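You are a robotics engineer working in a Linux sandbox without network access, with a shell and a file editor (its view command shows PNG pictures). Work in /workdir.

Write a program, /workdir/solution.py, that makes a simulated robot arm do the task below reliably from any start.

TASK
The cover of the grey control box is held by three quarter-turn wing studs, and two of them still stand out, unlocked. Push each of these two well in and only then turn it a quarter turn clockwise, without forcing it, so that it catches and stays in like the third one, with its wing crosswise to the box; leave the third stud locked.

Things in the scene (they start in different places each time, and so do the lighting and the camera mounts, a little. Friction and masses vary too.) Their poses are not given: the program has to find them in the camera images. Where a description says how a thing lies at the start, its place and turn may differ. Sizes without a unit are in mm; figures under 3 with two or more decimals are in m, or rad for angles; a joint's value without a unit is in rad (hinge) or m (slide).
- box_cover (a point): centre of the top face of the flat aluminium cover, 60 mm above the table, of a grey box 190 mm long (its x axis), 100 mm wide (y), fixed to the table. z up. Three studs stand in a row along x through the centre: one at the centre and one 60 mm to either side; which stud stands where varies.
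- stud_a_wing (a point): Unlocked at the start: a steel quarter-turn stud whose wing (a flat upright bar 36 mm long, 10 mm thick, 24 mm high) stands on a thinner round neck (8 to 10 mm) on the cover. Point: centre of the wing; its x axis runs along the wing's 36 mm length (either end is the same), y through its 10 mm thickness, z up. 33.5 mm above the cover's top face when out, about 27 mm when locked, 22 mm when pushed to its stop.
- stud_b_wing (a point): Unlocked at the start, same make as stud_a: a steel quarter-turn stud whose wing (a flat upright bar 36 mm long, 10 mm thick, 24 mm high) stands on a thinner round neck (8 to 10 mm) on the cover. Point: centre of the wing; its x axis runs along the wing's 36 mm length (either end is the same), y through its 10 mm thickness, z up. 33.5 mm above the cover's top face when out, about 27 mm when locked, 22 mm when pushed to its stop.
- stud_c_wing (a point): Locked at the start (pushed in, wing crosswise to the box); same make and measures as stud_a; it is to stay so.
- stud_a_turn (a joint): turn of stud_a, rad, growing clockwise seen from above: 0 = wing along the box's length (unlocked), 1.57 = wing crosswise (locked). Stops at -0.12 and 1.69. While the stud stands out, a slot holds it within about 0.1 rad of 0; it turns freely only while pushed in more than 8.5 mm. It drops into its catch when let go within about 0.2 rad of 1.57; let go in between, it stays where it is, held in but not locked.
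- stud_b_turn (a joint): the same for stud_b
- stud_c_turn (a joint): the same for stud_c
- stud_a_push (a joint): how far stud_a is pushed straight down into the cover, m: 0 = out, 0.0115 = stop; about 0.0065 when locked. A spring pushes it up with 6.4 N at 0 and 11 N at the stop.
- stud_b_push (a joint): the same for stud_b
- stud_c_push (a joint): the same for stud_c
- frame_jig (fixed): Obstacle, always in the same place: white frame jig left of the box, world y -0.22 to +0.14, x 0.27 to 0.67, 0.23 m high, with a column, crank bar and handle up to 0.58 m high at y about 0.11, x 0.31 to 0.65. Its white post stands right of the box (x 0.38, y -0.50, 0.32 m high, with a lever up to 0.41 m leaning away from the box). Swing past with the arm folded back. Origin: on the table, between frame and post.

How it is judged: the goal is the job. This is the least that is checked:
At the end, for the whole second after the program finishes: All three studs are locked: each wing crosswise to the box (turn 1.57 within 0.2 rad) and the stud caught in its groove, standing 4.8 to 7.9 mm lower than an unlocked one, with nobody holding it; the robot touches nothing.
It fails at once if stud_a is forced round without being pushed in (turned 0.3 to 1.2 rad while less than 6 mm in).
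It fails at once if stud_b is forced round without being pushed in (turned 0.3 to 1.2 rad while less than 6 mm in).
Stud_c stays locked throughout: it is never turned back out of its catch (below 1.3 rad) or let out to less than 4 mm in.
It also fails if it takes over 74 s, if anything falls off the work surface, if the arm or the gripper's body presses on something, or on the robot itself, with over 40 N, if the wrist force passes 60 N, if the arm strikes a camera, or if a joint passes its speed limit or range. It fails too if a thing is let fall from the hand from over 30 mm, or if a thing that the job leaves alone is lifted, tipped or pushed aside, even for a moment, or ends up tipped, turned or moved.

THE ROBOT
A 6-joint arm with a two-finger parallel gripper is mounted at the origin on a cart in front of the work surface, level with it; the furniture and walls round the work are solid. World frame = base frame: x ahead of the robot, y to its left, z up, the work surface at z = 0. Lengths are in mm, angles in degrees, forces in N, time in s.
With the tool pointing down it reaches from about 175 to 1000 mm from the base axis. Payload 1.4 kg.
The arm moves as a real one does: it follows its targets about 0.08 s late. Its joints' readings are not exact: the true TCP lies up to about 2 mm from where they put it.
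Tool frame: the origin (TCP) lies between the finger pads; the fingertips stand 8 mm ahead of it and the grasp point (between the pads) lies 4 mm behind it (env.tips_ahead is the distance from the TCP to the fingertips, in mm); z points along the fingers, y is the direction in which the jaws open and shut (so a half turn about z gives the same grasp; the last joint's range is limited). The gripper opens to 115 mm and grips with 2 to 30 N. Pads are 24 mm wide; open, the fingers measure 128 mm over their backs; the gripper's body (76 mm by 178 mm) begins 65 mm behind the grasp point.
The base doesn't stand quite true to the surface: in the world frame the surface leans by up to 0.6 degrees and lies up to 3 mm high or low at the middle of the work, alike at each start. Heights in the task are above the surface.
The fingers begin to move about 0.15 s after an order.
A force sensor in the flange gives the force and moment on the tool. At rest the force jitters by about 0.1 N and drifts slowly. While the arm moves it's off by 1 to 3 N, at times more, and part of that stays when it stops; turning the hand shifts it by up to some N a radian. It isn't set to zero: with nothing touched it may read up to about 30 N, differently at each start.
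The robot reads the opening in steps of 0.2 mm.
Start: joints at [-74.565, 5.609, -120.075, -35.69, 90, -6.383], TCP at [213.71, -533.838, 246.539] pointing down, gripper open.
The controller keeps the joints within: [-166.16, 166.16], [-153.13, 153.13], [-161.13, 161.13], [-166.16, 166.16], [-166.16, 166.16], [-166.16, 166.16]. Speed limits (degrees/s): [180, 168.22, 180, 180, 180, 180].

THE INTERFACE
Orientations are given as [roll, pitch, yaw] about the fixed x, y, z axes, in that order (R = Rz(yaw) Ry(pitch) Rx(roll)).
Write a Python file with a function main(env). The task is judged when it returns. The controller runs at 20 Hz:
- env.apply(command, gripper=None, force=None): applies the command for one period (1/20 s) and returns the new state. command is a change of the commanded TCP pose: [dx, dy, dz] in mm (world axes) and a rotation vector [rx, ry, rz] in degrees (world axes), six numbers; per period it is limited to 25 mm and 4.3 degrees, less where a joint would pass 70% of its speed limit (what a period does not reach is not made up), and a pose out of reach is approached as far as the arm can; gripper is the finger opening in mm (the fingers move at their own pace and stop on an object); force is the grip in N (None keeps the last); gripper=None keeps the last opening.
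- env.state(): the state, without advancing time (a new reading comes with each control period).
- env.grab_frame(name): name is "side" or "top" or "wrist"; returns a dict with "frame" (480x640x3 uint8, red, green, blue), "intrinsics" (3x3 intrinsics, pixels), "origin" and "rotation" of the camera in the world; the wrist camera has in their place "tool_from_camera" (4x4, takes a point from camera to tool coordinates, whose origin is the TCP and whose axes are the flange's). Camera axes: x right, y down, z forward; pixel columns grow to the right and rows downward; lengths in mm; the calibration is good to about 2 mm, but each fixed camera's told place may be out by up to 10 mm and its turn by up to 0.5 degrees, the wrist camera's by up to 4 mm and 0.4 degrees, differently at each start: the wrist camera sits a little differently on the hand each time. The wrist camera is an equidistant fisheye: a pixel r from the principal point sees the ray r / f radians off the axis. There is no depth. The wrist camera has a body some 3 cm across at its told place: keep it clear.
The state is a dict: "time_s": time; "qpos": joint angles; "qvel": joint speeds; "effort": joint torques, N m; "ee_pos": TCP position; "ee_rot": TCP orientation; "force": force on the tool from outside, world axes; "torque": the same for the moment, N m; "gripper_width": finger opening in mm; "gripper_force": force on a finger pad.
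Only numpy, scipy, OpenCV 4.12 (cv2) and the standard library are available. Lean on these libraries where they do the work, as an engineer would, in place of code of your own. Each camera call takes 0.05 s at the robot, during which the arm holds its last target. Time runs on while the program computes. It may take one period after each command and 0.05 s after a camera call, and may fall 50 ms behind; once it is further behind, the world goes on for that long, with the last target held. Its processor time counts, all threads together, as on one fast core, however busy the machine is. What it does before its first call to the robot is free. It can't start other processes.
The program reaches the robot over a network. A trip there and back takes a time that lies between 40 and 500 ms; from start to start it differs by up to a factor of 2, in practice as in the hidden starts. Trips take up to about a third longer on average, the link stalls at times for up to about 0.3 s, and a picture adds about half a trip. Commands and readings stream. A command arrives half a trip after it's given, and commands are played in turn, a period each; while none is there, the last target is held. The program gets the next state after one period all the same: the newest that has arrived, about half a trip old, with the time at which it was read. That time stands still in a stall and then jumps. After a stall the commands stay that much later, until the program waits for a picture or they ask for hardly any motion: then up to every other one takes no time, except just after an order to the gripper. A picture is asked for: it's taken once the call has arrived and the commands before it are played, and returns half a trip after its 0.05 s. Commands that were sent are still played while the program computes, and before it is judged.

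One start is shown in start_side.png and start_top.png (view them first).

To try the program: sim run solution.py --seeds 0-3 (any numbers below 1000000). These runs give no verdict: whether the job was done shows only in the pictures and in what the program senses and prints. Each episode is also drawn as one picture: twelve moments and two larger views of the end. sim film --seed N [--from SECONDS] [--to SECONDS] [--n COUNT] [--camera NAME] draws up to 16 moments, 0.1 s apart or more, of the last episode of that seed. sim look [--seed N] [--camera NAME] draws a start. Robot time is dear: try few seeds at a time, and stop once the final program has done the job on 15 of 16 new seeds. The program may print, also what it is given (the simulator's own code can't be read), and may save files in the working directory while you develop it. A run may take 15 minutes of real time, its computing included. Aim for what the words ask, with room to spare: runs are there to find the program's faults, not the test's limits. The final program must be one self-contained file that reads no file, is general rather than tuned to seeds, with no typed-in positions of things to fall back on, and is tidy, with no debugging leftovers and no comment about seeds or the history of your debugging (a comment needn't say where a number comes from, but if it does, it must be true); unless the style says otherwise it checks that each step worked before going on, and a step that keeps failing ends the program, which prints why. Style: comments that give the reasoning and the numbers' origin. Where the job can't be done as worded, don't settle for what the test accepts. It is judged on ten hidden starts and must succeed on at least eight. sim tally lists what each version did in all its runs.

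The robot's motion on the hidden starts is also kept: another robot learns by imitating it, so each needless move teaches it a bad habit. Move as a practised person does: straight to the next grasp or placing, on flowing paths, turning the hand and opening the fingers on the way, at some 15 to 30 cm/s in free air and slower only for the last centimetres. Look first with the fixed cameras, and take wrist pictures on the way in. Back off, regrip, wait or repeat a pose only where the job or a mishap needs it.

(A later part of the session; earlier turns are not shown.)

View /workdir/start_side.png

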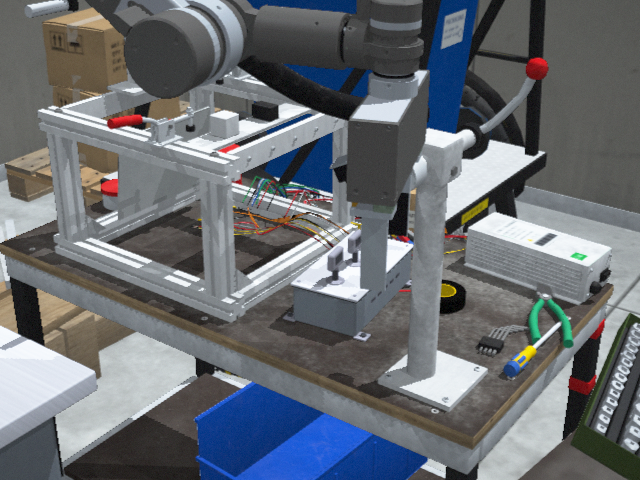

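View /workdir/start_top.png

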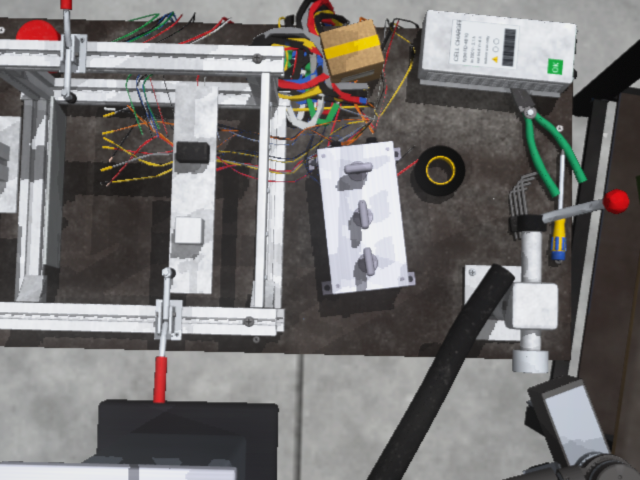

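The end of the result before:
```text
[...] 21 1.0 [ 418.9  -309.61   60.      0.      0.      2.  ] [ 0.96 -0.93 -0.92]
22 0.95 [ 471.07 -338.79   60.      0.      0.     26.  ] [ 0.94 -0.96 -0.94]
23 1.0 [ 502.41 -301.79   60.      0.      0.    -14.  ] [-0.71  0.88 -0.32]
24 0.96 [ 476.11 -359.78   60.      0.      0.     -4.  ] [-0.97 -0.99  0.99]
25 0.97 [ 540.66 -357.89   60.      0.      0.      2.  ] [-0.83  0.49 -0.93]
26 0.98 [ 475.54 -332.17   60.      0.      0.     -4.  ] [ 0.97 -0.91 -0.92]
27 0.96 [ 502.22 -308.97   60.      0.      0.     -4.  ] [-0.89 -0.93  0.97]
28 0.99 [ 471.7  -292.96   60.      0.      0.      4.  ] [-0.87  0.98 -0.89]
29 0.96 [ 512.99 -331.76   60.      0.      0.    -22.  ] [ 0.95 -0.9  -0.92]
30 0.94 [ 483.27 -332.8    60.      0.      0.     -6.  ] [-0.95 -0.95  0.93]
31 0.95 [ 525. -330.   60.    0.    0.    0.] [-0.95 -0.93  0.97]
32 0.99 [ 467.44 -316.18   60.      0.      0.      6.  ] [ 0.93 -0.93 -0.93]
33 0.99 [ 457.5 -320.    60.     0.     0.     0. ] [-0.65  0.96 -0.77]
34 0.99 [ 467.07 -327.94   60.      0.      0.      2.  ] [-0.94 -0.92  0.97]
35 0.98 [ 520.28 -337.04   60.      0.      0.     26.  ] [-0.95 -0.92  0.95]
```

```bash
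cd /workdir; cat > mot.py <<'E'


PERIOD = 0.05
START = (213.71, -533.838, 246.539, -68.182)
OPENING = 40.0


class Failed(Exception):
    pass


class Arm:
    def __init__(self, env):
        self.env, self.target = env, np.array(START)
        self.state = env.state()

    def step(self, target, opening=None):
        d = target - self.target
        self.state = self.env.apply([*d[:3], 0, 0, d[3]], opening, 30.0)
        self.target = np.array(target, float)

    def hold(self, n, opening=None):
        out = []
        for _ in range(n):
            self.step(self.target, opening)
            out.append(self.state["force"])
        return np.mean(out[-3:], 0)

    def glide(self, points, seconds, opening=None):
        from scipy.interpolate import BPoly
        curve = BPoly(np.vstack([self.target, points])[:, None], [0, 1])
        n = int(seconds / PERIOD)
        for i in range(1, n + 1):
            self.step(curve(0.5 - 0.5 * np.cos(np.pi * i / n)), opening)

    def shoot(self):
        shot = self.env.grab_frame("wrist")
        self.state = self.env.state()
        return dict(shot, opening=self.state["gripper_width"], hand=rigid(self.state["ee_pos"], self.state["ee_rot"]))


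def main(env):
    top = env.grab_frame("top")
    view = View(top, rigid(top["origin"], top["rotation"]), False)
    s, cover = search_cover(view, (480, -340), 150, np.arange(-60, 61, 2.), [60], 2.5)
    todo = [STUD_X[i] for i in np.flatnonzero(crosswise(view, cover) < 0)]
    arm = Arm(env)
    first = arm.shoot()
    h = carry(rigid(cover[:3], cover[3:]), np.array([-45, 0, 125.]))
    h[1] = max(h[1], -345)
    arm.glide([[215, -400, 285, -45], [300, -325, 290, cover[5]], [*h, cover[5]]], 2.4, OPENING)
    arm.hold(2)
    shot = arm.shoot()
    mount, share, x = calibrate_wrist([first, shot])
    view = View(shot, shot["hand"] @ mount, True)
    s, c = search_cover(view, cover[:2], 35, cover[5] + np.arange(-3, 3.1, 1), np.arange(52, 69, 4), 1.35)
    cover, s2 = fit_cover(view, c)
    print(x, share, s, cover, s2, crosswise(view, cover), todo)
    for k, sx in enumerate(todo):
        g = np.r_[carry(rigid(cover[:3], cover[3:]), np.array([sx, 0, 30.])), cover[5]]
        up = np.array([0, 0, 1., 0])
        if k == 0:
            arm.glide([g + 50 * up, g + 30 * up, g], 1.2)
        else:
            arm.glide([arm.target + 40 * up], .5)
            arm.glide([g + 35 * up], 1.8)
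            arm.glide([g], .7)
        arm.hold(8)
        arm.hold(16, 0)
        arm.glide([g - 10 * up], .6)
        arm.hold(6)
        for i in range(12):
            arm.step(arm.target - .2 * up)
        arm.hold(8)
        arm.glide([g - 11 * up], .2)
        arm.hold(6)
        arm.glide([arm.target - [0, 0, 0, 90]], 1.8)
        arm.hold(8)
        for i in range(20):
            arm.step(arm.target + .3 * up)
        arm.hold(6)
        arm.hold(10, OPENING)
    arm.glide([arm.target + 60 * up], .8)
    arm.hold(2)
    view = View(shot := arm.shoot(), shot["hand"] @ mount, True)
    print(crosswise(view, cover))
E
cat > wrap.py <<'E'


_main = main
def main(env):
    import pickle
    np.set_printoptions(precision=2, suppress=True, linewidth=200)
    log, pics = [], []
    class E:
        tips_ahead = env.tips_ahead
        def state(s): return env.state()
        def apply(s, c, gripper=None, force=None):
            r = env.apply(c, gripper, force); log.append((np.array(c), gripper, r)); return r
        def grab_frame(s, n):
            f = env.grab_frame(n); pics.append((n, dict(f), env.state())); return f
    try: _main(E())
    finally:
        name = 'd/r%d.pkl' % (pics[0][1]['origin'][2] * 100)
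        pickle.dump(dict(log=log, pics=pics), open(name, 'wb')); print(name)
E
cat > show.py <<'E'
import pickle,sys,numpy as np
np.set_printoptions(precision=2,suppress=True,linewidth=200,floatmode='fixed',sign=' ')
d=pickle.load(open(sys.argv[1],'rb'));p=np.array([213.71,-533.838,246.539,-68.182]);a,b=map(float,sys.argv[2:4]);st=int(sys.argv[4]) if len(sys.argv)>4 else 1
for i,(c,g,s) in enumerate(d['log']):
    p=p+c[[0,1,2,5]]
    if a<=s['time_s']<=b and i%st==0: print('%.2f'%s['time_s'],p,g,np.r_[s['ee_pos'],s['ee_rot'][2]],'F',s['force'].round(1),'Mz %.2f w %.1f gf %.0f'%(s['torque'][2],s['gripper_width'],s['gripper_force']))
E
cat vis.py mot.py wrap.py > trial.py; sim run trial.py --seeds 2
```

```text
seed 2: ran (24.96 s, 0.25 s of it while the program computed)
  peaks (forces smoothed over 0.04 s; joint_speed as a share of its limit): {'wrist_N': 23.73, 'joint_speed': 0.43}
  printed:
    [ 3.56  1.06 -0.28  0.1   0.08 -0.16] 0.9583333333333334 0.8433533 [ 490.54 -316.09   57.34   -0.22    0.19    1.32] 0.9574468085106383 [-0.99 -0.98  0.96] [-60.0, 0.0]
    [0.7  0.63 0.89]
    d/r141983.pkl
seed 2 drawn, picture: /workdir/pics/film_5_2.png
1 run
```

```bash
cd /workdir; python3 show.py d/r141983.pkl 3.5 13.2; python3 show.py d/r141983.pkl 15 24 2
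```

View /workdir/pics/film_5_2.png

```text
3.52 [ 448.07 -315.48  175.06    0.27] None [ 452.68 -315.16  185.66    0.03] F [-0.30 -0.20 -8.20] Mz -0.00 w 40.0 gf 0
3.58 [ 445.94 -315.71  170.02    0.40] None [ 452.57 -315.74  184.86    0.12] F [-0.40 -0.20 -7.50] Mz -0.01 w 40.0 gf 0
3.61 [ 443.66 -315.95  164.33    0.54] None [ 452.19 -315.95  183.87    0.16] F [-0.40 -0.20 -7.20] Mz 0.01 w 40.0 gf 0
3.67 [ 441.36 -316.20  158.20    0.67] None [ 450.08 -316.25  179.01    0.30] F [-0.60 -0.80 -7.30] Mz 0.00 w 40.0 gf 0
3.72 [ 439.15 -316.44  151.83    0.81] None [ 448.00 -316.10  174.45    0.36] F [-0.80 -0.70 -7.90] Mz -0.01 w 40.0 gf 0
3.78 [ 437.15 -316.65  145.38    0.93] None [ 444.51 -315.68  166.67    0.51] F [-1.10  1.00 -7.70] Mz -0.01 w 40.0 gf 0
3.83 [ 435.41 -316.84  138.99    1.03] None [ 442.23 -315.91  160.79    0.63] F [-0.90  0.50 -7.50] Mz -0.02 w 40.0 gf 0
3.88 [ 433.98 -316.99  132.76    1.12] None [ 440.32 -316.14  155.54    0.73] F [-0.60  0.40 -7.40] Mz 0.01 w 40.0 gf 0
3.92 [ 432.86 -317.12  126.75    1.19] None [ 438.02 -316.30  148.87    0.85] F [-0.20  0.70 -7.40] Mz 0.00 w 40.0 gf 0
3.95 [ 432.03 -317.20  120.99    1.24] None [ 436.93 -316.34  145.48    0.90] F [-0.00  0.40 -7.70] Mz -0.01 w 40.0 gf 0
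4.03 [ 431.46 -317.27  115.53    1.27] None [ 434.10 -316.44  135.47    1.04] F [-0.10 -0.30 -8.90] Mz 0.01 w 40.0 gf 0
4.08 [ 431.08 -317.31  110.39    1.30] None [ 432.66 -316.50  129.09    1.11] F [ 0.50 -0.10 -8.40] Mz -0.01 w 40.0 gf 0
4.12 [ 430.86 -317.33  105.60    1.31] None [ 431.59 -316.58  123.04    1.17] F [-1.30 -0.30 -7.90] Mz 0.00 w 40.0 gf 0
4.17 [ 430.74 -317.34  101.22    1.32] None [ 430.84 -316.65  117.31    1.21] F [-1.80  0.20 -8.00] Mz -0.00 w 40.0 gf 0
4.22 [ 430.68 -317.35   97.31    1.32] None [ 430.35 -316.70  111.91    1.24] F [-0.30  0.60 -8.10] Mz -0.03 w 40.0 gf 0
4.28 [ 430.66 -317.35   93.95    1.32] None [ 430.07 -316.76  106.88    1.27] F [-0.10  0.20 -8.00] Mz -0.00 w 40.0 gf 0
4.33 [ 430.65 -317.35   91.22    1.32] None [ 430.01 -316.84  102.32    1.29] F [ 0.20 -0.00 -8.60] Mz -0.00 w 40.0 gf 0
4.35 [ 430.65 -317.35   89.20    1.32] None [ 430.04 -316.88  100.23    1.29] F [-0.60  0.30 -8.50] Mz -0.01 w 40.0 gf 0
4.42 [ 430.65 -317.35   87.96    1.32] None [ 430.20 -317.04   94.72    1.31] F [-1.10  0.20 -8.00] Mz -0.00 w 40.0 gf 0
4.46 [ 430.65 -317.35   87.54    1.32] None [ 430.26 -317.11   92.68    1.31] F [-0.80  0.70 -7.80] Mz -0.01 w 40.0 gf 0
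4.53 [ 430.65 -317.35   87.54    1.32] None [ 430.33 -317.16   89.38    1.31] F [-0.90  0.40 -8.00] Mz -0.01 w 40.0 gf 0
4.58 [ 430.65 -317.35   87.54    1.32] None [ 430.33 -317.17   87.74    1.31] F [-0.30  0.90 -7.60] Mz -0.00 w 40.0 gf 0
4.62 [ 430.65 -317.35   87.54    1.32] None [ 430.33 -317.17   86.99    1.31] F [-0.20  0.10 -7.90] Mz -0.01 w 40.0 gf 0
4.68 [ 430.65 -317.35   87.54    1.32] None [ 430.43 -317.25   86.90    1.31] F [-0.50 -0.10 -7.70] Mz -0.00 w 40.0 gf 0
4.73 [ 430.65 -317.35   87.54    1.32] None [ 430.48 -317.29   87.03    1.31] F [-0.10  0.30 -7.60] Mz -0.01 w 40.0 gf 0
4.73 [ 430.65 -317.35   87.54    1.32] None [ 430.48 -317.29   87.03    1.31] F [-0.10  0.30 -7.60] Mz -0.01 w 40.0 gf 0
4.73 [ 430.65 -317.35   87.54    1.32] None [ 430.48 -317.29   87.03    1.31] F [-0.10  0.30 -7.60] Mz -0.01 w 40.0 gf 0
4.73 [ 430.65 -317.35   87.54    1.32] None [ 430.48 -317.29   87.03    1.31] F [-0.10  0.30 -7.60] Mz -0.01 w 40.0 gf 0
4.92 [ 430.65 -317.35   87.54    1.32] 0 [ 430.65 -317.46   87.68    1.31] F [-0.40  0.10 -8.00] Mz -0.01 w 40.0 gf 0
4.97 [ 430.65 -317.35   87.54    1.32] 0 [ 430.66 -317.46   87.69    1.31] F [-0.40  0.10 -8.20] Mz 0.00 w 40.0 gf 0
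5.03 [ 430.65 -317.35   87.54    1.32] 0 [ 430.65 -317.46   87.70    1.31] F [ 0.00 -0.20 -8.10] Mz -0.00 w 40.0 gf 0
5.08 [ 430.65 -317.35   87.54    1.32] 0 [ 430.66 -317.46   87.70    1.31] F [-0.40  0.40 -8.00] Mz -0.01 w 40.0 gf 0
5.12 [ 430.65 -317.35   87.54    1.32] 0 [ 430.66 -317.46   87.70    1.31] F [-0.00  0.10 -8.10] Mz -0.01 w 40.0 gf 0
5.17 [ 430.65 -317.35   87.54    1.32] 0 [ 430.66 -317.46   87.70    1.32] F [-0.30  0.00 -8.30] Mz -0.01 w 38.9 gf 0
5.23 [ 430.65 -317.35   87.54    1.32] 0 [ 430.66 -317.46   87.70    1.31] F [-0.20  0.30 -8.10] Mz -0.00 w 31.4 gf 0
5.28 [ 430.65 -317.35   87.54    1.32] 0 [ 430.66 -317.46   87.69    1.31] F [-0.30 -0.00 -8.00] Mz -0.01 w 25.2 gf 0
5.33 [ 430.65 -317.35   87.54    1.32] 0 [ 430.66 -317.46   87.70    1.31] F [-0.20  0.10 -8.20] Mz -0.01 w 16.4 gf 0
5.36 [ 430.65 -317.35   87.54    1.32] 0 [ 430.66 -317.46   87.69    1.31] F [-0.10  0.10 -8.10] Mz -0.00 w 12.4 gf 0
5.42 [ 430.65 -317.35   87.54    1.32] 0 [ 430.68 -317.48   87.72    1.32] F [ 0.50 -0.80 -9.80] Mz -0.01 w 9.9 gf 30
5.47 [ 430.65 -317.35   87.54    1.32] 0 [ 430.68 -317.48   87.72    1.32] F [ 0.80 -0.90 -9.80] Mz -0.01 w 9.9 gf 30
5.52 [ 430.65 -317.35   87.54    1.32] 0 [ 430.68 -317.48   87.71    1.32] F [ 0.60 -0.80 -9.50] Mz -0.01 w 9.9 gf 30
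5.58 [ 430.65 -317.35   87.54    1.32] 0 [ 430.68 -317.49   87.72    1.32] F [ 0.50 -1.00 -9.90] Mz 0.00 w 9.9 gf 30
5.63 [ 430.65 -317.35   87.54    1.32] 0 [ 430.68 -317.48   87.71    1.32] F [ 0.30 -1.00 -9.80] Mz 0.00 w 9.9 gf 30
5.67 [ 430.65 -317.35   87.54    1.32] 0 [ 430.68 -317.48   87.71    1.32] F [  0.50  -1.20 -10.00] Mz 0.00 w 9.9 gf 30
5.72 [ 430.65 -317.35   87.34    1.32] None [ 430.68 -317.49   87.71    1.32] F [ 0.60 -0.80 -9.80] Mz -0.01 w 9.9 gf 30
5.76 [ 430.65 -317.35   86.75    1.32] None [ 430.68 -317.49   87.71    1.32] F [ 0.60 -0.60 -9.80] Mz 0.00 w 9.9 gf 30
5.83 [ 430.65 -317.35   85.81    1.32] None [ 430.68 -317.49   87.72    1.32] F [ 0.70 -1.00 -9.70] Mz 0.00 w 9.9 gf 30
5.87 [ 430.65 -317.35   84.62    1.32] None [ 430.68 -317.49   87.72    1.32] F [ 0.50 -0.90 -9.80] Mz -0.00 w 9.9 gf 30
5.90 [ 430.65 -317.35   83.25    1.32] None [ 430.68 -317.49   87.72    1.32] F [  0.20  -0.40 -10.30] Mz -0.01 w 9.9 gf 30
5.97 [ 430.65 -317.35   81.83    1.32] None [ 430.76 -317.57   87.58    1.32] F [-5.40  4.30 -1.40] Mz -0.01 w 9.9 gf 30
6.03 [ 430.65 -317.35   80.46    1.32] None [ 430.75 -317.55   86.90    1.32] F [-5.00  4.10 -1.20] Mz -0.01 w 9.9 gf 30
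6.08 [ 430.65 -317.35   79.27    1.32] None [ 430.73 -317.56   85.74    1.32] F [-5.50  3.90 -0.60] Mz -0.02 w 9.9 gf 30
6.12 [ 430.65 -317.35   78.33    1.32] None [ 430.73 -317.56   84.55    1.32] F [-5.70  3.90 -0.80] Mz -0.01 w 9.9 gf 30
6.17 [ 430.65 -317.35   77.74    1.32] None [ 430.72 -317.59   82.76    1.32] F [-5.50  4.20  0.40] Mz -0.02 w 9.9 gf 30
6.22 [ 430.65 -317.35   77.54    1.32] None [ 430.72 -317.60   81.30    1.32] F [-5.60  3.90  0.70] Mz -0.01 w 9.9 gf 30
6.28 [ 430.65 -317.35   77.54    1.32] None [ 430.71 -317.60   80.03    1.32] F [-5.50  3.20  0.70] Mz -0.00 w 9.9 gf 30
6.32 [ 430.65 -317.35   77.54    1.32] None [ 430.71 -317.60   79.21    1.32] F [-5.50  3.20  1.00] Mz -0.01 w 9.9 gf 30
6.38 [ 430.65 -317.35   77.54    1.32] None [ 430.71 -317.61   78.50    1.32] F [-5.50  3.60  1.20] Mz -0.01 w 9.9 gf 30
6.42 [ 430.65 -317.35   77.54    1.32] None [ 430.71 -317.62   78.30    1.32] F [-5.60  3.30  1.30] Mz -0.01 w 9.9 gf 30
6.47 [ 430.65 -317.35   77.54    1.32] None [ 430.71 -317.61   78.30    1.32] F [-5.80  3.50  1.30] Mz -0.02 w 9.9 gf 30
6.53 [ 430.65 -317.35   77.54    1.32] None [ 430.71 -317.62   78.30    1.32] F [-5.90  3.50  1.20] Mz -0.00 w 9.9 gf 30
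6.58 [ 430.65 -317.35   77.34    1.32] None [ 430.71 -317.62   78.30    1.32] F [-5.70  3.30  0.90] Mz -0.00 w 9.9 gf 30
6.62 [ 430.65 -317.35   77.14    1.32] None [ 430.71 -317.61   78.30    1.32] F [-5.60  3.30  1.50] Mz -0.00 w 9.9 gf 30
6.67 [ 430.65 -317.35   76.94    1.32] None [ 430.71 -317.61   78.30    1.32] F [-5.70  3.70  1.10] Mz -0.02 w 9.9 gf 30
6.72 [ 430.65 -317.35   76.74    1.32] None [ 430.70 -317.62   78.30    1.32] F [-6.10  4.00  1.00] Mz -0.02 w 9.9 gf 30
6.78 [ 430.65 -317.35   76.54    1.32] None [ 430.72 -317.63   78.32    1.32] F [-6.50  4.30  1.30] Mz -0.01 w 9.9 gf 30
6.82 [ 430.65 -317.35   76.34    1.32] None [ 430.72 -317.63   78.27    1.32] F [-6.20  4.50  1.60] Mz -0.02 w 9.9 gf 30
6.88 [ 430.65 -317.35   76.14    1.32] None [ 430.71 -317.63   78.08    1.32] F [-6.30  4.20  1.70] Mz -0.00 w 9.9 gf 30
6.92 [ 430.65 -317.35   75.94    1.32] None [ 430.71 -317.63   77.94    1.32] F [-6.30  4.40  2.00] Mz -0.02 w 9.9 gf 30
6.97 [ 430.65 -317.35   75.74    1.32] None [ 430.71 -317.62   77.69    1.32] F [-6.70  4.20  1.90] Mz -0.01 w 9.9 gf 30
7.03 [ 430.65 -317.35   75.54    1.32] None [ 430.71 -317.63   77.49    1.32] F [-6.50  4.80  1.90] Mz -0.02 w 9.9 gf 30
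7.08 [ 430.65 -317.35   75.34    1.32] None [ 430.71 -317.63   77.28    1.32] F [-6.50  4.60  2.00] Mz -0.02 w 9.9 gf 30
7.12 [ 430.65 -317.35   75.14    1.32] None [ 430.71 -317.63   77.08    1.32] F [-6.70  4.50  2.20] Mz -0.01 w 9.9 gf 30
7.17 [ 430.65 -317.35   75.14    1.32] None [ 430.71 -317.63   76.92    1.32] F [-6.80  4.50  2.10] Mz -0.01 w 9.9 gf 30
7.22 [ 430.65 -317.35   75.14    1.32] None [ 430.71 -317.64   76.73    1.32] F [-7.00  4.80  2.40] Mz -0.01 w 9.9 gf 30
7.26 [ 430.65 -317.35   75.14    1.32] None [ 430.71 -317.64   76.56    1.32] F [-7.30  4.50  2.40] Mz -0.02 w 9.9 gf 30
7.33 [ 430.65 -317.35   75.14    1.32] None [ 430.70 -317.63   76.33    1.32] F [-7.20  4.60  2.50] Mz -0.03 w 9.9 gf 30
7.38 [ 430.65 -317.35   75.14    1.32] None [ 430.70 -317.63   76.26    1.32] F [-7.30  4.70  2.40] Mz -0.03 w 9.9 gf 30
7.41 [ 430.65 -317.35   75.14    1.32] None [ 430.70 -317.64   76.27    1.32] F [-7.50  5.00  2.70] Mz -0.01 w 9.9 gf 30
7.46 [ 430.65 -317.35   75.14    1.32] None [ 430.71 -317.64   76.27    1.32] F [-7.20  5.10  2.60] Mz -0.01 w 9.9 gf 30
7.53 [ 430.65 -317.35   75.14    1.32] None [ 430.70 -317.64   76.27    1.32] F [-6.90  4.70  2.70] Mz -0.02 w 9.9 gf 30
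7.58 [ 430.65 -317.35   75.34    1.32] None [ 430.70 -317.63   76.26    1.32] F [-7.10  4.80  2.30] Mz -0.01 w 9.9 gf 30
7.62 [ 430.65 -317.35   75.84    1.32] None [ 430.70 -317.64   76.26    1.32] F [-7.40  4.90  2.20] Mz -0.02 w 9.9 gf 30
7.66 [ 430.65 -317.35   76.33    1.32] None [ 430.70 -317.63   76.26    1.32] F [-7.00  4.90  2.60] Mz -0.03 w 9.9 gf 30
7.70 [ 430.65 -317.35   76.54    1.32] None [ 430.70 -317.63   76.26    1.32] F [-7.10  5.10  2.40] Mz -0.02 w 9.9 gf 30
7.77 [ 430.65 -317.35   76.54    1.32] None [ 430.71 -317.63   76.26    1.32] F [-7.00  4.70  2.30] Mz -0.02 w 9.9 gf 30
7.83 [ 430.65 -317.35   76.54    1.32] None [ 430.70 -317.62   76.39    1.32] F [-6.70  4.20  1.80] Mz -0.02 w 9.9 gf 30
7.88 [ 430.65 -317.35   76.54    1.32] None [ 430.69 -317.63   76.67    1.32] F [-6.60  3.80  1.80] Mz -0.03 w 9.9 gf 30
7.92 [ 430.65 -317.35   76.54    1.32] None [ 430.69 -317.62   76.89    1.32] F [-6.90  4.10  1.90] Mz -0.02 w 9.9 gf 30
7.97 [ 430.65 -317.35   76.54    1.32] None [ 430.70 -317.63   77.02    1.32] F [-6.40  4.30  1.80] Mz -0.02 w 9.9 gf 30
8.02 [ 430.65 -317.35   76.54    1.32] None [ 430.70 -317.63   77.04    1.32] F [-6.80  4.10  1.90] Mz -0.01 w 9.9 gf 30
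8.08 [ 430.65 -317.35   76.54    1.15] None [ 430.71 -317.63   77.04    1.32] F [-6.80  4.40  1.90] Mz -0.01 w 9.9 gf 30
8.12 [ 430.65 -317.35   76.54    0.64] None [ 430.70 -317.63   77.04    1.32] F [-6.70  4.50  1.70] Mz -0.03 w 9.9 gf 30
8.18 [ 430.65 -317.35   76.54   -0.21] None [ 430.70 -317.63   77.03    1.32] F [-6.60  4.00  1.70] Mz -0.03 w 9.9 gf 30
8.22 [ 430.65 -317.35   76.54   -1.39] None [ 430.70 -317.63   77.04    1.26] F [-6.80  4.00  1.70] Mz -0.00 w 9.9 gf 30
8.27 [ 430.65 -317.35   76.54   -2.89] None [ 430.70 -317.63   77.04    1.02] F [-6.90  4.50  1.70] Mz -0.01 w 9.9 gf 30
8.32 [ 430.65 -317.35   76.54   -4.71] None [ 430.70 -317.63   77.04    0.33] F [-6.40  4.30  1.50] Mz -0.01 w 9.9 gf 30
8.38 [ 430.65 -317.35   76.54   -6.82] None [ 430.70 -317.63   77.04   -0.61] F [-6.80  4.10  1.40] Mz -0.00 w 9.9 gf 30
8.43 [ 430.65 -317.35   76.54   -9.21] None [ 430.70 -317.64   77.04   -1.88] F [-5.50  3.50  1.80] Mz 0.01 w 9.9 gf 30
8.47 [ 430.65 -317.35   76.54  -11.86] None [ 430.69 -317.64   77.04   -3.46] F [-5.40  3.30  1.90] Mz 0.01 w 9.9 gf 30
8.53 [ 430.65 -317.35   76.54  -14.75] None [ 430.70 -317.65   77.04   -5.34] F [-5.70  3.40  1.30] Mz -0.00 w 9.9 gf 30
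8.58 [ 430.65 -317.35   76.54  -17.87] None [ 430.69 -317.66   77.05   -7.91] F [-6.00  3.20  0.50] Mz -0.00 w 9.9 gf 30
8.62 [ 430.65 -317.35   76.54  -21.18] None [ 430.70 -317.68   77.06   -9.55] F [-6.30  2.80  0.90] Mz -0.01 w 9.9 gf 30
8.67 [ 430.65 -317.35   76.54  -24.66] None [ 430.69 -317.68   77.06  -12.21] F [-5.50  3.40  1.50] Mz -0.00 w 9.9 gf 30
8.72 [ 430.65 -317.35   76.54  -28.29] None [ 430.69 -317.70   77.07  -15.62] F [-4.60  2.70  0.40] Mz -0.00 w 9.9 gf 30
8.77 [ 430.65 -317.35   76.54  -32.03] None [ 430.68 -317.71   77.07  -18.24] F [-5.80  2.50  0.90] Mz 0.01 w 9.9 gf 30
8.83 [ 430.65 -317.35   76.54  -35.86] None [ 430.67 -317.73   77.07  -22.70] F [-5.80  1.80  2.10] Mz 0.01 w 9.9 gf 30
8.88 [ 430.65 -317.35   76.54  -39.76] None [ 430.66 -317.74   77.07  -25.64] F [-5.00  2.00  1.10] Mz 0.01 w 9.9 gf 30
8.93 [ 430.65 -317.35   76.54  -43.68] None [ 430.66 -317.76   77.08  -29.91] F [-5.30  2.40  1.10] Mz 0.02 w 9.9 gf 30
8.97 [ 430.65 -317.35   76.54  -47.60] None [ 430.65 -317.78   77.09  -33.04] F [-5.10  1.40  1.70] Mz 0.00 w 9.9 gf 30
9.03 [ 430.65 -317.35   76.54  -51.49] None [ 430.64 -317.79   77.08  -36.88] F [-6.10  0.70  1.20] Mz 0.04 w 9.9 gf 30
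9.07 [ 430.65 -317.35   76.54  -55.32] None [ 430.63 -317.80   77.09  -40.77] F [-5.90  1.20  1.70] Mz 0.01 w 9.9 gf 30
9.12 [ 430.65 -317.35   76.54  -59.07] None [ 430.61 -317.81   77.08  -44.68] F [-4.90 -0.00  1.20] Mz 0.04 w 9.9 gf 30
9.18 [ 430.65 -317.35   76.54  -62.70] None [ 430.60 -317.83   77.08  -48.58] F [-5.30  1.00  1.00] Mz 0.02 w 9.9 gf 30
9.22 [ 430.65 -317.35   76.54  -66.18] None [ 430.59 -317.84   77.08  -51.81] F [-5.10  0.80  0.50] Mz 0.03 w 9.9 gf 30
9.27 [ 430.65 -317.35   76.54  -69.49] None [ 430.58 -317.85   77.09  -55.62] F [-5.50  0.50  1.30] Mz 0.02 w 9.9 gf 30
9.32 [ 430.65 -317.35   76.54  -72.60] None [ 430.56 -317.86   77.08  -59.95] F [-5.40  0.60  1.90] Mz 0.03 w 9.9 gf 30
9.38 [ 430.65 -317.35   76.54  -75.50] None [ 430.55 -317.88   77.08  -64.11] F [-6.90  0.40  2.30] Mz 0.02 w 9.9 gf 30
9.43 [ 430.65 -317.35   76.54  -78.15] None [ 430.54 -317.89   77.08  -66.95] F [-6.20  0.70  2.50] Mz 0.04 w 9.9 gf 30
9.47 [ 430.65 -317.35   76.54  -80.54] None [ 430.53 -317.89   77.08  -69.68] F [-6.20  0.60  1.80] Mz 0.03 w 9.9 gf 30
9.52 [ 430.65 -317.35   76.54  -82.65] None [ 430.51 -317.89   77.07  -72.76] F [-7.10 -0.30  1.70] Mz 0.04 w 9.9 gf 30
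9.57 [ 430.65 -317.35   76.54  -84.46] None [ 430.50 -317.90   77.06  -76.07] F [-6.70 -0.40  1.60] Mz 0.04 w 9.9 gf 30
9.62 [ 430.65 -317.35   76.54  -85.96] None [ 430.49 -317.90   77.06  -78.24] F [-7.20  0.20  1.70] Mz 0.04 w 9.9 gf 30
9.62 [ 430.65 -317.35   76.54  -87.14] None [ 430.49 -317.90   77.06  -78.24] F [-7.20  0.20  1.70] Mz 0.04 w 9.9 gf 30
9.62 [ 430.65 -317.35   76.54  -87.99] None [ 430.49 -317.90   77.06  -78.24] F [-7.20  0.20  1.70] Mz 0.04 w 9.9 gf 30
< truncated lines 126-157 >
...-317.35   82.54  -88.68] None [ 430.23 -317.53   81.27  -88.67] F [  6.20 -12.60 -24.00] Mz 0.09 w 9.9 gf 30
11.38 [ 430.65 -317.35   82.54  -88.68] None [ 430.21 -317.50   81.29  -88.67] F [  8.40 -15.00 -28.60] Mz 0.09 w 9.9 gf 30
11.42 [ 430.65 -317.35   82.54  -88.68] None [ 430.21 -317.50   81.29  -88.67] F [  8.40 -14.20 -27.80] Mz 0.07 w 9.9 gf 30
11.47 [ 430.65 -317.35   82.54  -88.68] None [ 430.21 -317.49   81.29  -88.66] F [  7.90 -14.40 -28.10] Mz 0.09 w 9.9 gf 30
11.53 [ 430.65 -317.35   82.54  -88.68] None [ 430.20 -317.50   81.28  -88.66] F [  7.80 -14.20 -27.80] Mz 0.09 w 9.9 gf 30
11.57 [ 430.65 -317.35   82.54  -88.68] 40.0 [ 430.21 -317.50   81.29  -88.67] F [  8.10 -14.60 -27.70] Mz 0.07 w 9.9 gf 30
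11.62 [ 430.65 -317.35   82.54  -88.68] 40.0 [ 430.21 -317.50   81.29  -88.66] F [  8.00 -14.10 -27.90] Mz 0.08 w 9.9 gf 30
11.68 [ 430.65 -317.35   82.54  -88.68] 40.0 [ 430.21 -317.50   81.29  -88.67] F [  7.50 -14.50 -27.50] Mz 0.09 w 9.9 gf 30
11.72 [ 430.65 -317.35   82.54  -88.68] 40.0 [ 430.21 -317.51   81.30  -88.67] F [  8.10 -14.30 -27.60] Mz 0.07 w 9.9 gf 30
11.78 [ 430.65 -317.35   82.54  -88.68] 40.0 [ 430.21 -317.50   81.29  -88.66] F [  7.80 -14.00 -27.70] Mz 0.08 w 9.9 gf 30
11.81 [ 430.65 -317.35   82.54  -88.68] 40.0 [ 430.53 -317.08   81.45  -88.66] F [-0.20 -2.30 -7.80] Mz 0.05 w 11.1 gf 0
11.88 [ 430.65 -317.35   82.54  -88.68] 40.0 [ 430.69 -317.22   81.90  -88.67] F [-0.30 -3.30 -8.30] Mz 0.04 w 18.6 gf 0
11.92 [ 430.65 -317.35   82.54  -88.68] 40.0 [ 430.77 -317.27   82.22  -88.67] F [-0.90 -2.90 -8.20] Mz 0.04 w 24.5 gf 0
11.98 [ 430.65 -317.35   82.54  -88.68] 40.0 [ 430.83 -317.38   82.58  -88.68] F [-0.60 -2.90 -8.40] Mz 0.05 w 34.5 gf 0
12.03 [ 430.65 -317.35   82.54  -88.68] 40.0 [ 430.82 -317.41   82.67  -88.68] F [-0.50 -2.90 -8.60] Mz 0.04 w 37.8 gf 0
12.07 [ 430.65 -317.35   83.52  -88.68] None [ 430.80 -317.43   82.71  -88.68] F [-0.60 -3.10 -8.80] Mz 0.07 w 39.1 gf 0
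12.12 [ 430.65 -317.35   86.36  -88.68] None [ 430.77 -317.45   82.70  -88.68] F [-0.40 -3.10 -8.60] Mz 0.04 w 39.8 gf 0
12.18 [ 430.65 -317.35   90.78  -88.68] None [ 430.74 -317.45   82.69  -88.68] F [-0.40 -2.70 -8.70] Mz 0.05 w 40.0 gf 0
12.22 [ 430.65 -317.35   96.36  -88.68] None [ 430.59 -317.33   82.79  -88.68] F [-0.10 -3.30 -9.10] Mz 0.05 w 40.0 gf 0
12.28 [ 430.65 -317.35  102.54  -88.68] None [ 430.20 -316.98   83.61  -88.68] F [-0.40 -3.60 -9.10] Mz 0.05 w 40.0 gf 0
12.32 [ 430.65 -317.35  108.72  -88.68] None [ 429.75 -316.58   86.04  -88.69] F [-0.40 -3.10 -9.50] Mz 0.05 w 40.0 gf 0
12.38 [ 430.65 -317.35  114.30  -88.68] None [ 429.44 -316.30   90.50  -88.69] F [-0.80 -2.50 -9.70] Mz 0.04 w 40.0 gf 0
12.41 [ 430.65 -317.35  118.72  -88.68] None [ 429.38 -316.24   94.50  -88.69] F [-1.00 -2.40 -9.20] Mz 0.04 w 40.0 gf 0
12.47 [ 430.65 -317.35  121.56  -88.68] None [ 429.71 -316.54  103.97  -88.68] F [-0.90 -3.50 -9.00] Mz 0.05 w 40.0 gf 0
12.53 [ 430.65 -317.35  122.54  -88.68] None [ 430.15 -316.96  111.23  -88.69] F [-0.40 -3.70 -8.90] Mz 0.06 w 40.0 gf 0
12.57 [ 430.77 -317.35  122.54  -88.51] None [ 430.56 -317.33  116.69  -88.68] F [-0.40 -3.00 -9.20] Mz 0.04 w 40.0 gf 0
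12.62 [ 431.11 -317.34  122.54  -87.99] None [ 431.03 -317.79  121.92  -88.69] F [-0.60 -3.40 -7.90] Mz 0.05 w 40.0 gf 0
12.67 [ 431.67 -317.33  122.54  -87.14] None [ 431.40 -318.15  125.10  -88.69] F [-0.90 -3.30 -8.00] Mz 0.04 w 40.0 gf 0
12.71 [ 432.46 -317.31  122.53  -85.96] None [ 431.53 -318.27  125.95  -88.66] F [-0.60 -3.30 -7.70] Mz 0.05 w 40.0 gf 0
12.78 [ 433.46 -317.29  122.53  -84.46] None [ 431.29 -317.79  124.62  -88.13] F [-0.40 -2.40 -8.40] Mz 0.05 w 40.0 gf 0
12.82 [ 434.67 -317.26  122.53  -82.65] None [ 431.20 -317.37  123.38  -87.55] F [-0.90 -2.60 -7.90] Mz 0.04 w 40.0 gf 0
12.88 [ 436.08 -317.23  122.52  -80.54] None [ 431.53 -316.94  121.99  -86.35] F [-0.70 -2.30 -8.40] Mz 0.04 w 40.0 gf 0
12.93 [ 437.67 -317.19  122.52  -78.15] None [ 432.29 -316.79  121.40  -84.98] F [-1.00 -3.30 -8.40] Mz 0.04 w 40.0 gf 0
12.97 [ 439.44 -317.15  122.51  -75.50] None [ 433.19 -316.76  121.24  -83.60] F [-1.00 -2.70 -8.60] Mz 0.04 w 40.0 gf 0
13.03 [ 441.37 -317.11  122.50  -72.60] None [ 434.54 -316.78  121.28  -81.66] F [-0.90 -2.50 -8.00] Mz 0.03 w 40.0 gf 0
13.07 [ 443.44 -317.06  122.50  -69.49] None [ 435.83 -316.80  121.37  -79.83] F [-0.50 -2.60 -8.90] Mz 0.04 w 40.0 gf 0
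13.12 [ 445.65 -317.01  122.49  -66.18] None [ 437.80 -316.79  121.46  -76.94] F [-0.80 -2.20 -7.90] Mz 0.05 w 40.0 gf 0
13.18 [ 447.97 -316.95  122.48  -62.70] None [ 439.65 -316.77  121.50  -74.19] F [-0.80 -2.60 -8.50] Mz 0.04 w 40.0 gf 0
15.02 [ 490.64 -315.97   87.34    1.32] None [ 489.95 -315.44   89.10    1.32] F [-1.20 -0.10 -8.30] Mz -0.01 w 40.0 gf 0
15.12 [ 490.64 -315.97   87.34    1.32] None [ 490.02 -315.51   85.71    1.32] F [-0.90  0.40 -8.30] Mz -0.01 w 40.0 gf 0
15.22 [ 490.64 -315.97   87.34    1.32] None [ 490.26 -315.69   86.07    1.32] F [-0.70  0.30 -8.40] Mz -0.02 w 40.0 gf 0
15.31 [ 490.64 -315.97   87.34    1.32] None [ 490.46 -315.86   86.82    1.32] F [-0.50  0.40 -8.20] Mz -0.01 w 40.0 gf 0
15.41 [ 490.64 -315.97   87.34    1.32] 0 [ 490.62 -315.98   87.40    1.32] F [-0.40  0.30 -8.10] Mz -0.02 w 40.0 gf 0
15.53 [ 490.64 -315.97   87.34    1.32] 0 [ 490.64 -315.99   87.48    1.32] F [-0.50  0.50 -8.00] Mz -0.01 w 40.0 gf 0
15.62 [ 490.64 -315.97   87.34    1.32] 0 [ 490.63 -316.00   87.49    1.32] F [-0.60  0.50 -8.00] Mz -0.02 w 40.0 gf 0
15.72 [ 490.64 -315.97   87.34    1.32] 0 [ 490.63 -315.99   87.48    1.32] F [-0.70  0.30 -8.10] Mz -0.02 w 31.4 gf 0
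15.82 [ 490.64 -315.97   87.34    1.32] 0 [ 490.64 -315.99   87.48    1.32] F [-0.30  0.60 -8.00] Mz -0.01 w 16.4 gf 0
15.93 [ 490.64 -315.97   87.34    1.32] 0 [ 490.64 -316.16   87.54    1.32] F [  1.50  -2.80 -11.80] Mz 0.00 w 9.9 gf 30
16.02 [ 490.64 -315.97   87.34    1.32] 0 [ 490.64 -316.15   87.54    1.32] F [  1.40  -2.70 -12.40] Mz -0.02 w 9.9 gf 30
16.12 [ 490.64 -315.97   87.34    1.32] 0 [ 490.64 -316.15   87.53    1.32] F [  1.60  -2.60 -12.70] Mz -0.01 w 9.9 gf 30
16.23 [ 490.64 -315.97   87.13    1.32] None [ 490.64 -316.15   87.53    1.32] F [  1.00  -2.90 -12.20] Mz 0.00 w 9.9 gf 30
16.32 [ 490.64 -315.97   85.61    1.32] None [ 490.65 -316.14   87.54    1.32] F [  1.50  -3.00 -12.40] Mz -0.01 w 9.9 gf 30
16.42 [ 490.64 -315.97   83.05    1.32] None [ 490.67 -316.15   87.53    1.32] F [  0.50  -2.70 -11.10] Mz -0.02 w 9.9 gf 30
16.52 [ 490.64 -315.97   80.26    1.32] None [ 490.77 -316.24   86.64    1.32] F [-6.90  2.30 -1.30] Mz -0.02 w 9.9 gf 30
16.62 [ 490.64 -315.97   78.13    1.32] None [ 490.75 -316.25   84.25    1.32] F [-8.00  2.50 -1.00] Mz -0.02 w 9.9 gf 30
16.73 [ 490.64 -315.97   77.34    1.32] None [ 490.75 -316.27   81.03    1.32] F [-8.10  1.40  0.20] Mz -0.03 w 9.9 gf 30
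16.79 [ 490.64 -315.97   77.34    1.32] None [ 490.75 -316.29   79.49    1.32] F [-7.70  1.30  0.70] Mz -0.01 w 9.9 gf 30
16.79 [ 490.64 -315.97   77.34    1.32] None [ 490.75 -316.29   79.49    1.32] F [-7.70  1.30  0.70] Mz -0.01 w 9.9 gf 30
17.01 [ 490.64 -315.97   77.34    1.32] None [ 490.75 -316.30   78.29    1.32] F [-8.20  1.80  1.40] Mz -0.02 w 9.9 gf 30
17.12 [ 490.64 -315.97   76.94    1.32] None [ 490.76 -316.30   78.29    1.32] F [-8.00  1.40  0.80] Mz -0.03 w 9.9 gf 30
17.19 [ 490.64 -315.97   76.54    1.32] None [ 490.75 -316.30   78.29    1.32] F [-8.10  1.50  1.30] Mz -0.02 w 9.9 gf 30
17.32 [ 490.64 -315.97   76.14    1.32] None [ 490.76 -316.31   78.21    1.32] F [-8.80  2.40  1.60] Mz -0.03 w 9.9 gf 30
17.43 [ 490.64 -315.97   75.74    1.32] None [ 490.76 -316.31   77.94    1.32] F [-9.20  2.20  1.50] Mz -0.01 w 9.9 gf 30
17.51 [ 490.64 -315.97   75.34    1.32] None [ 490.76 -316.32   77.62    1.32] F [-8.70  2.20  1.60] Mz -0.02 w 9.9 gf 30
17.60 [ 490.64 -315.97   74.94    1.32] None [ 490.76 -316.32   77.25    1.32] F [-8.70  2.20  2.10] Mz -0.02 w 9.9 gf 30
17.72 [ 490.64 -315.97   74.94    1.32] None [ 490.76 -316.32   76.78    1.32] F [-8.90  2.30  2.10] Mz -0.02 w 9.9 gf 30
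17.82 [ 490.64 -315.97   74.94    1.32] None [ 490.75 -316.32   76.37    1.32] F [-9.00  2.80  2.10] Mz -0.04 w 9.9 gf 30
17.93 [ 490.64 -315.97   74.94    1.32] None [ 490.75 -316.32   76.26    1.32] F [-9.20  2.40  2.20] Mz -0.02 w 9.9 gf 30
18.02 [ 490.64 -315.97   74.94    1.32] None [ 490.75 -316.32   76.26    1.32] F [-9.00  2.50  2.20] Mz -0.02 w 9.9 gf 30
18.13 [ 490.64 -315.97   75.64    1.32] None [ 490.75 -316.32   76.26    1.32] F [-9.10  2.50  2.20] Mz -0.02 w 9.9 gf 30
18.22 [ 490.64 -315.97   76.34    1.32] None [ 490.75 -316.32   76.26    1.32] F [-9.10  2.70  2.40] Mz -0.03 w 9.9 gf 30
18.32 [ 490.64 -315.97   76.34    1.32] None [ 490.74 -316.31   76.38    1.32] F [-8.40  2.10  2.10] Mz -0.03 w 9.9 gf 30
18.43 [ 490.64 -315.97   76.34    1.32] None [ 490.75 -316.31   76.86    1.32] F [-8.50  2.30  1.90] Mz -0.02 w 9.9 gf 30
18.52 [ 490.64 -315.97   76.34    1.32] None [ 490.75 -316.31   76.91    1.32] F [-8.90  2.50  1.60] Mz -0.02 w 9.9 gf 30
18.63 [ 490.64 -315.97   76.34    0.64] None [ 490.75 -316.31   76.91    1.32] F [-8.40  2.40  1.60] Mz -0.03 w 9.9 gf 30
18.73 [ 490.64 -315.97   76.34   -1.39] None [ 490.75 -316.32   76.92    1.23] F [-8.40  2.50  1.90] Mz -0.01 w 9.9 gf 30
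18.82 [ 490.64 -315.97   76.34   -4.71] None [ 490.74 -316.32   76.91    0.20] F [-8.20  2.50  1.40] Mz -0.00 w 9.9 gf 30
18.93 [ 490.64 -315.97   76.34   -9.21] None [ 490.74 -316.33   76.91   -2.11] F [-8.10  2.10  1.00] Mz 0.00 w 9.9 gf 30
18.97 [ 490.64 -315.97   76.34  -14.75] None [ 490.75 -316.34   76.92   -3.45] F [-8.00  2.60  1.20] Mz 0.00 w 9.9 gf 30
18.97 [ 490.64 -315.97   76.34  -21.18] None [ 490.75 -316.34   76.92   -3.45] F [-8.00  2.60  1.20] Mz 0.00 w 9.9 gf 30
19.23 [ 490.64 -315.97   76.34  -28.29] None [ 490.74 -316.38   76.94  -11.85] F [-7.50  1.20  1.80] Mz 0.02 w 9.9 gf 30
19.32 [ 490.64 -315.97   76.34  -35.86] None [ 490.74 -316.41   76.95  -16.28] F [-7.50  0.90  1.70] Mz 0.00 w 9.9 gf 30
19.43 [ 490.64 -315.97   76.34  -43.68] None [ 490.73 -316.44   76.97  -22.71] F [-7.20  0.20  0.50] Mz 0.01 w 9.9 gf 30
19.52 [ 490.64 -315.97   76.34  -51.49] None [ 490.72 -316.47   76.97  -29.28] F [-7.00 -0.80  1.50] Mz 0.01 w 9.9 gf 30
19.62 [ 490.64 -315.97   76.34  -59.07] None [ 490.70 -316.52   76.98  -36.88] F [-7.60 -1.40  1.40] Mz 0.01 w 9.9 gf 30
19.73 [ 490.64 -315.97   76.34  -66.18] None [ 490.67 -316.55   76.97  -45.33] F [-7.00 -2.20  1.80] Mz 0.01 w 9.9 gf 30
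19.82 [ 490.64 -315.97   76.34  -72.60] None [ 490.64 -316.59   76.98  -52.44] F [-7.00 -2.00  1.60] Mz 0.03 w 9.9 gf 30
19.92 [ 490.64 -315.97   76.34  -78.15] None [ 490.61 -316.62   76.98  -59.94] F [-8.20 -1.60  1.40] Mz 0.05 w 9.9 gf 30
20.02 [ 490.64 -315.97   76.34  -82.65] None [ 490.58 -316.64   76.97  -67.50] F [-8.20 -2.20  2.50] Mz 0.03 w 9.9 gf 30
20.12 [ 490.64 -315.97   76.34  -85.96] None [ 490.55 -316.66   76.97  -73.24] F [-8.00 -2.10  2.20] Mz 0.04 w 9.9 gf 30
20.23 [ 490.64 -315.97   76.34  -87.99] None [ 490.52 -316.68   76.96  -79.04] F [-8.40 -1.70  1.20] Mz 0.02 w 9.9 gf 30
20.32 [ 490.64 -315.97   76.34  -88.68] None [ 490.50 -316.68   76.94  -82.97] F [-9.10 -2.40  2.40] Mz 0.04 w 9.9 gf 30
20.42 [ 490.64 -315.97   76.34  -88.68] None [ 490.47 -316.69   76.93  -86.11] F [-9.80 -2.60  2.00] Mz 0.04 w 9.9 gf 30
20.52 [ 490.64 -315.97   76.34  -88.68] None [ 490.47 -316.69   76.92  -88.05] F [-9.90 -2.30  1.40] Mz 0.05 w 9.9 gf 30
20.62 [ 490.64 -315.97   76.34  -88.68] None [ 490.47 -316.69   76.93  -88.57] F [-9.90 -2.40  1.60] Mz 0.04 w 9.9 gf 30
20.71 [ 490.64 -315.97   76.34  -88.68] None [ 490.46 -316.68   76.92  -88.63] F [-9.50 -2.30  1.80] Mz 0.04 w 9.9 gf 30
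20.82 [ 490.64 -315.97   76.94  -88.68] None [ 490.47 -316.69   76.93  -88.64] F [-10.00  -2.10   2.10] Mz 0.04 w 9.9 gf 30
20.93 [ 490.64 -315.97   77.54  -88.68] None [ 490.46 -316.69   76.96  -88.64] F [-9.30 -2.30  1.30] Mz 0.03 w 9.9 gf 30
21.02 [ 490.64 -315.97   78.14  -88.68] None [ 490.46 -316.68   77.43  -88.64] F [-8.90 -2.20  1.20] Mz 0.04 w 9.9 gf 30
21.12 [ 490.64 -315.97   78.74  -88.68] None [ 490.45 -316.67   78.08  -88.64] F [-9.10 -2.60  0.90] Mz 0.03 w 9.9 gf 30
21.23 [ 490.64 -315.97   79.34  -88.68] None [ 490.46 -316.67   78.71  -88.64] F [-9.30 -2.70  0.60] Mz 0.05 w 9.9 gf 30
21.32 [ 490.64 -315.97   79.94  -88.68] None [ 490.45 -316.67   79.29  -88.64] F [-8.50 -2.60  0.20] Mz 0.03 w 9.9 gf 30
21.42 [ 490.64 -315.97   80.54  -88.68] None [ 490.45 -316.66   79.82  -88.64] F [-7.90 -2.50 -0.30] Mz 0.04 w 9.9 gf 30
21.52 [ 490.64 -315.97   81.14  -88.68] None [ 490.45 -316.65   80.41  -88.64] F [-8.10 -3.10 -0.50] Mz 0.04 w 9.9 gf 30
21.62 [ 490.64 -315.97   81.74  -88.68] None [ 490.38 -316.58   80.91  -88.64] F [-4.80 -4.50 -6.70] Mz 0.04 w 9.9 gf 30
21.73 [ 490.64 -315.97   82.34  -88.68] None [ 490.31 -316.44   81.01  -88.66] F [ -0.60  -8.40 -12.50] Mz -0.00 w 9.9 gf 30
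21.82 [ 490.64 -315.97   82.34  -88.68] None [ 490.22 -316.34   81.05  -88.66] F [  4.40 -12.90 -21.10] Mz 0.02 w 9.9 gf 30
21.93 [ 490.64 -315.97   82.34  -88.68] None [ 490.19 -316.30   81.07  -88.66] F [  5.80 -14.70 -24.60] Mz 0.04 w 9.9 gf 30
22.02 [ 490.64 -315.97   82.34  -88.68] None [ 490.20 -316.30   81.07  -88.66] F [  5.60 -15.00 -24.30] Mz 0.06 w 9.9 gf 30
22.12 [ 490.64 -315.97   82.34  -88.68] 40.0 [ 490.20 -316.30   81.07  -88.66] F [  5.90 -14.60 -24.30] Mz 0.04 w 9.9 gf 30
22.23 [ 490.64 -315.97   82.34  -88.68] 40.0 [ 490.20 -316.30   81.07  -88.66] F [  6.20 -14.90 -24.40] Mz 0.04 w 9.9 gf 30
22.32 [ 490.64 -315.97   82.34  -88.68] 40.0 [ 490.83 -315.45   81.24  -88.65] F [-0.60 -3.80 -8.60] Mz 0.05 w 12.4 gf 0
22.43 [ 490.64 -315.97   82.34  -88.68] 40.0 [ 490.91 -315.59   81.94  -88.65] F [-1.00 -3.60 -9.10] Mz 0.06 w 25.9 gf 0
22.53 [ 490.64 -315.97   82.34  -88.68] 40.0 [ 490.92 -315.80   82.42  -88.66] F [-0.90 -3.60 -9.20] Mz 0.05 w 38.0 gf 0
22.62 [ 490.64 -315.97   84.62  -88.68] None [ 490.86 -315.86   82.45  -88.66] F [-0.80 -3.60 -9.20] Mz 0.06 w 39.8 gf 0
22.73 [ 490.64 -315.97   91.12  -88.68] None [ 490.69 -315.81   82.53  -88.67] F [-1.00 -3.20 -8.70] Mz 0.06 w 40.0 gf 0
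22.82 [ 490.64 -315.97  100.86  -88.68] None [ 490.21 -315.48   84.49  -88.67] F [-0.20 -2.90 -9.50] Mz 0.04 w 40.0 gf 0
22.93 [ 490.64 -315.97  112.34  -88.68] None [ 489.84 -315.21   91.40  -88.67] F [-0.80 -3.10 -9.40] Mz 0.06 w 40.0 gf 0
23.02 [ 490.64 -315.97  123.82  -88.68] None [ 490.01 -315.36  102.65  -88.67] F [-1.20 -3.20 -8.50] Mz 0.03 w 40.0 gf 0
23.12 [ 490.64 -315.97  133.55  -88.68] None [ 490.66 -315.91  115.81  -88.67] F [-1.30 -3.30 -8.00] Mz 0.04 w 40.0 gf 0
23.23 [ 490.64 -315.97  140.05  -88.68] None [ 491.10 -316.27  128.87  -88.67] F [-0.00 -2.60 -8.30] Mz 0.04 w 40.0 gf 0
23.32 [ 490.64 -315.97  142.34  -88.68] None [ 491.18 -316.34  137.25  -88.67] F [-0.70 -2.70 -8.90] Mz 0.05 w 40.0 gf 0
23.43 [ 490.64 -315.97  142.34  -88.68] None [ 491.16 -316.33  142.61  -88.67] F [-0.80 -3.20 -8.30] Mz 0.04 w 40.0 gf 0
```

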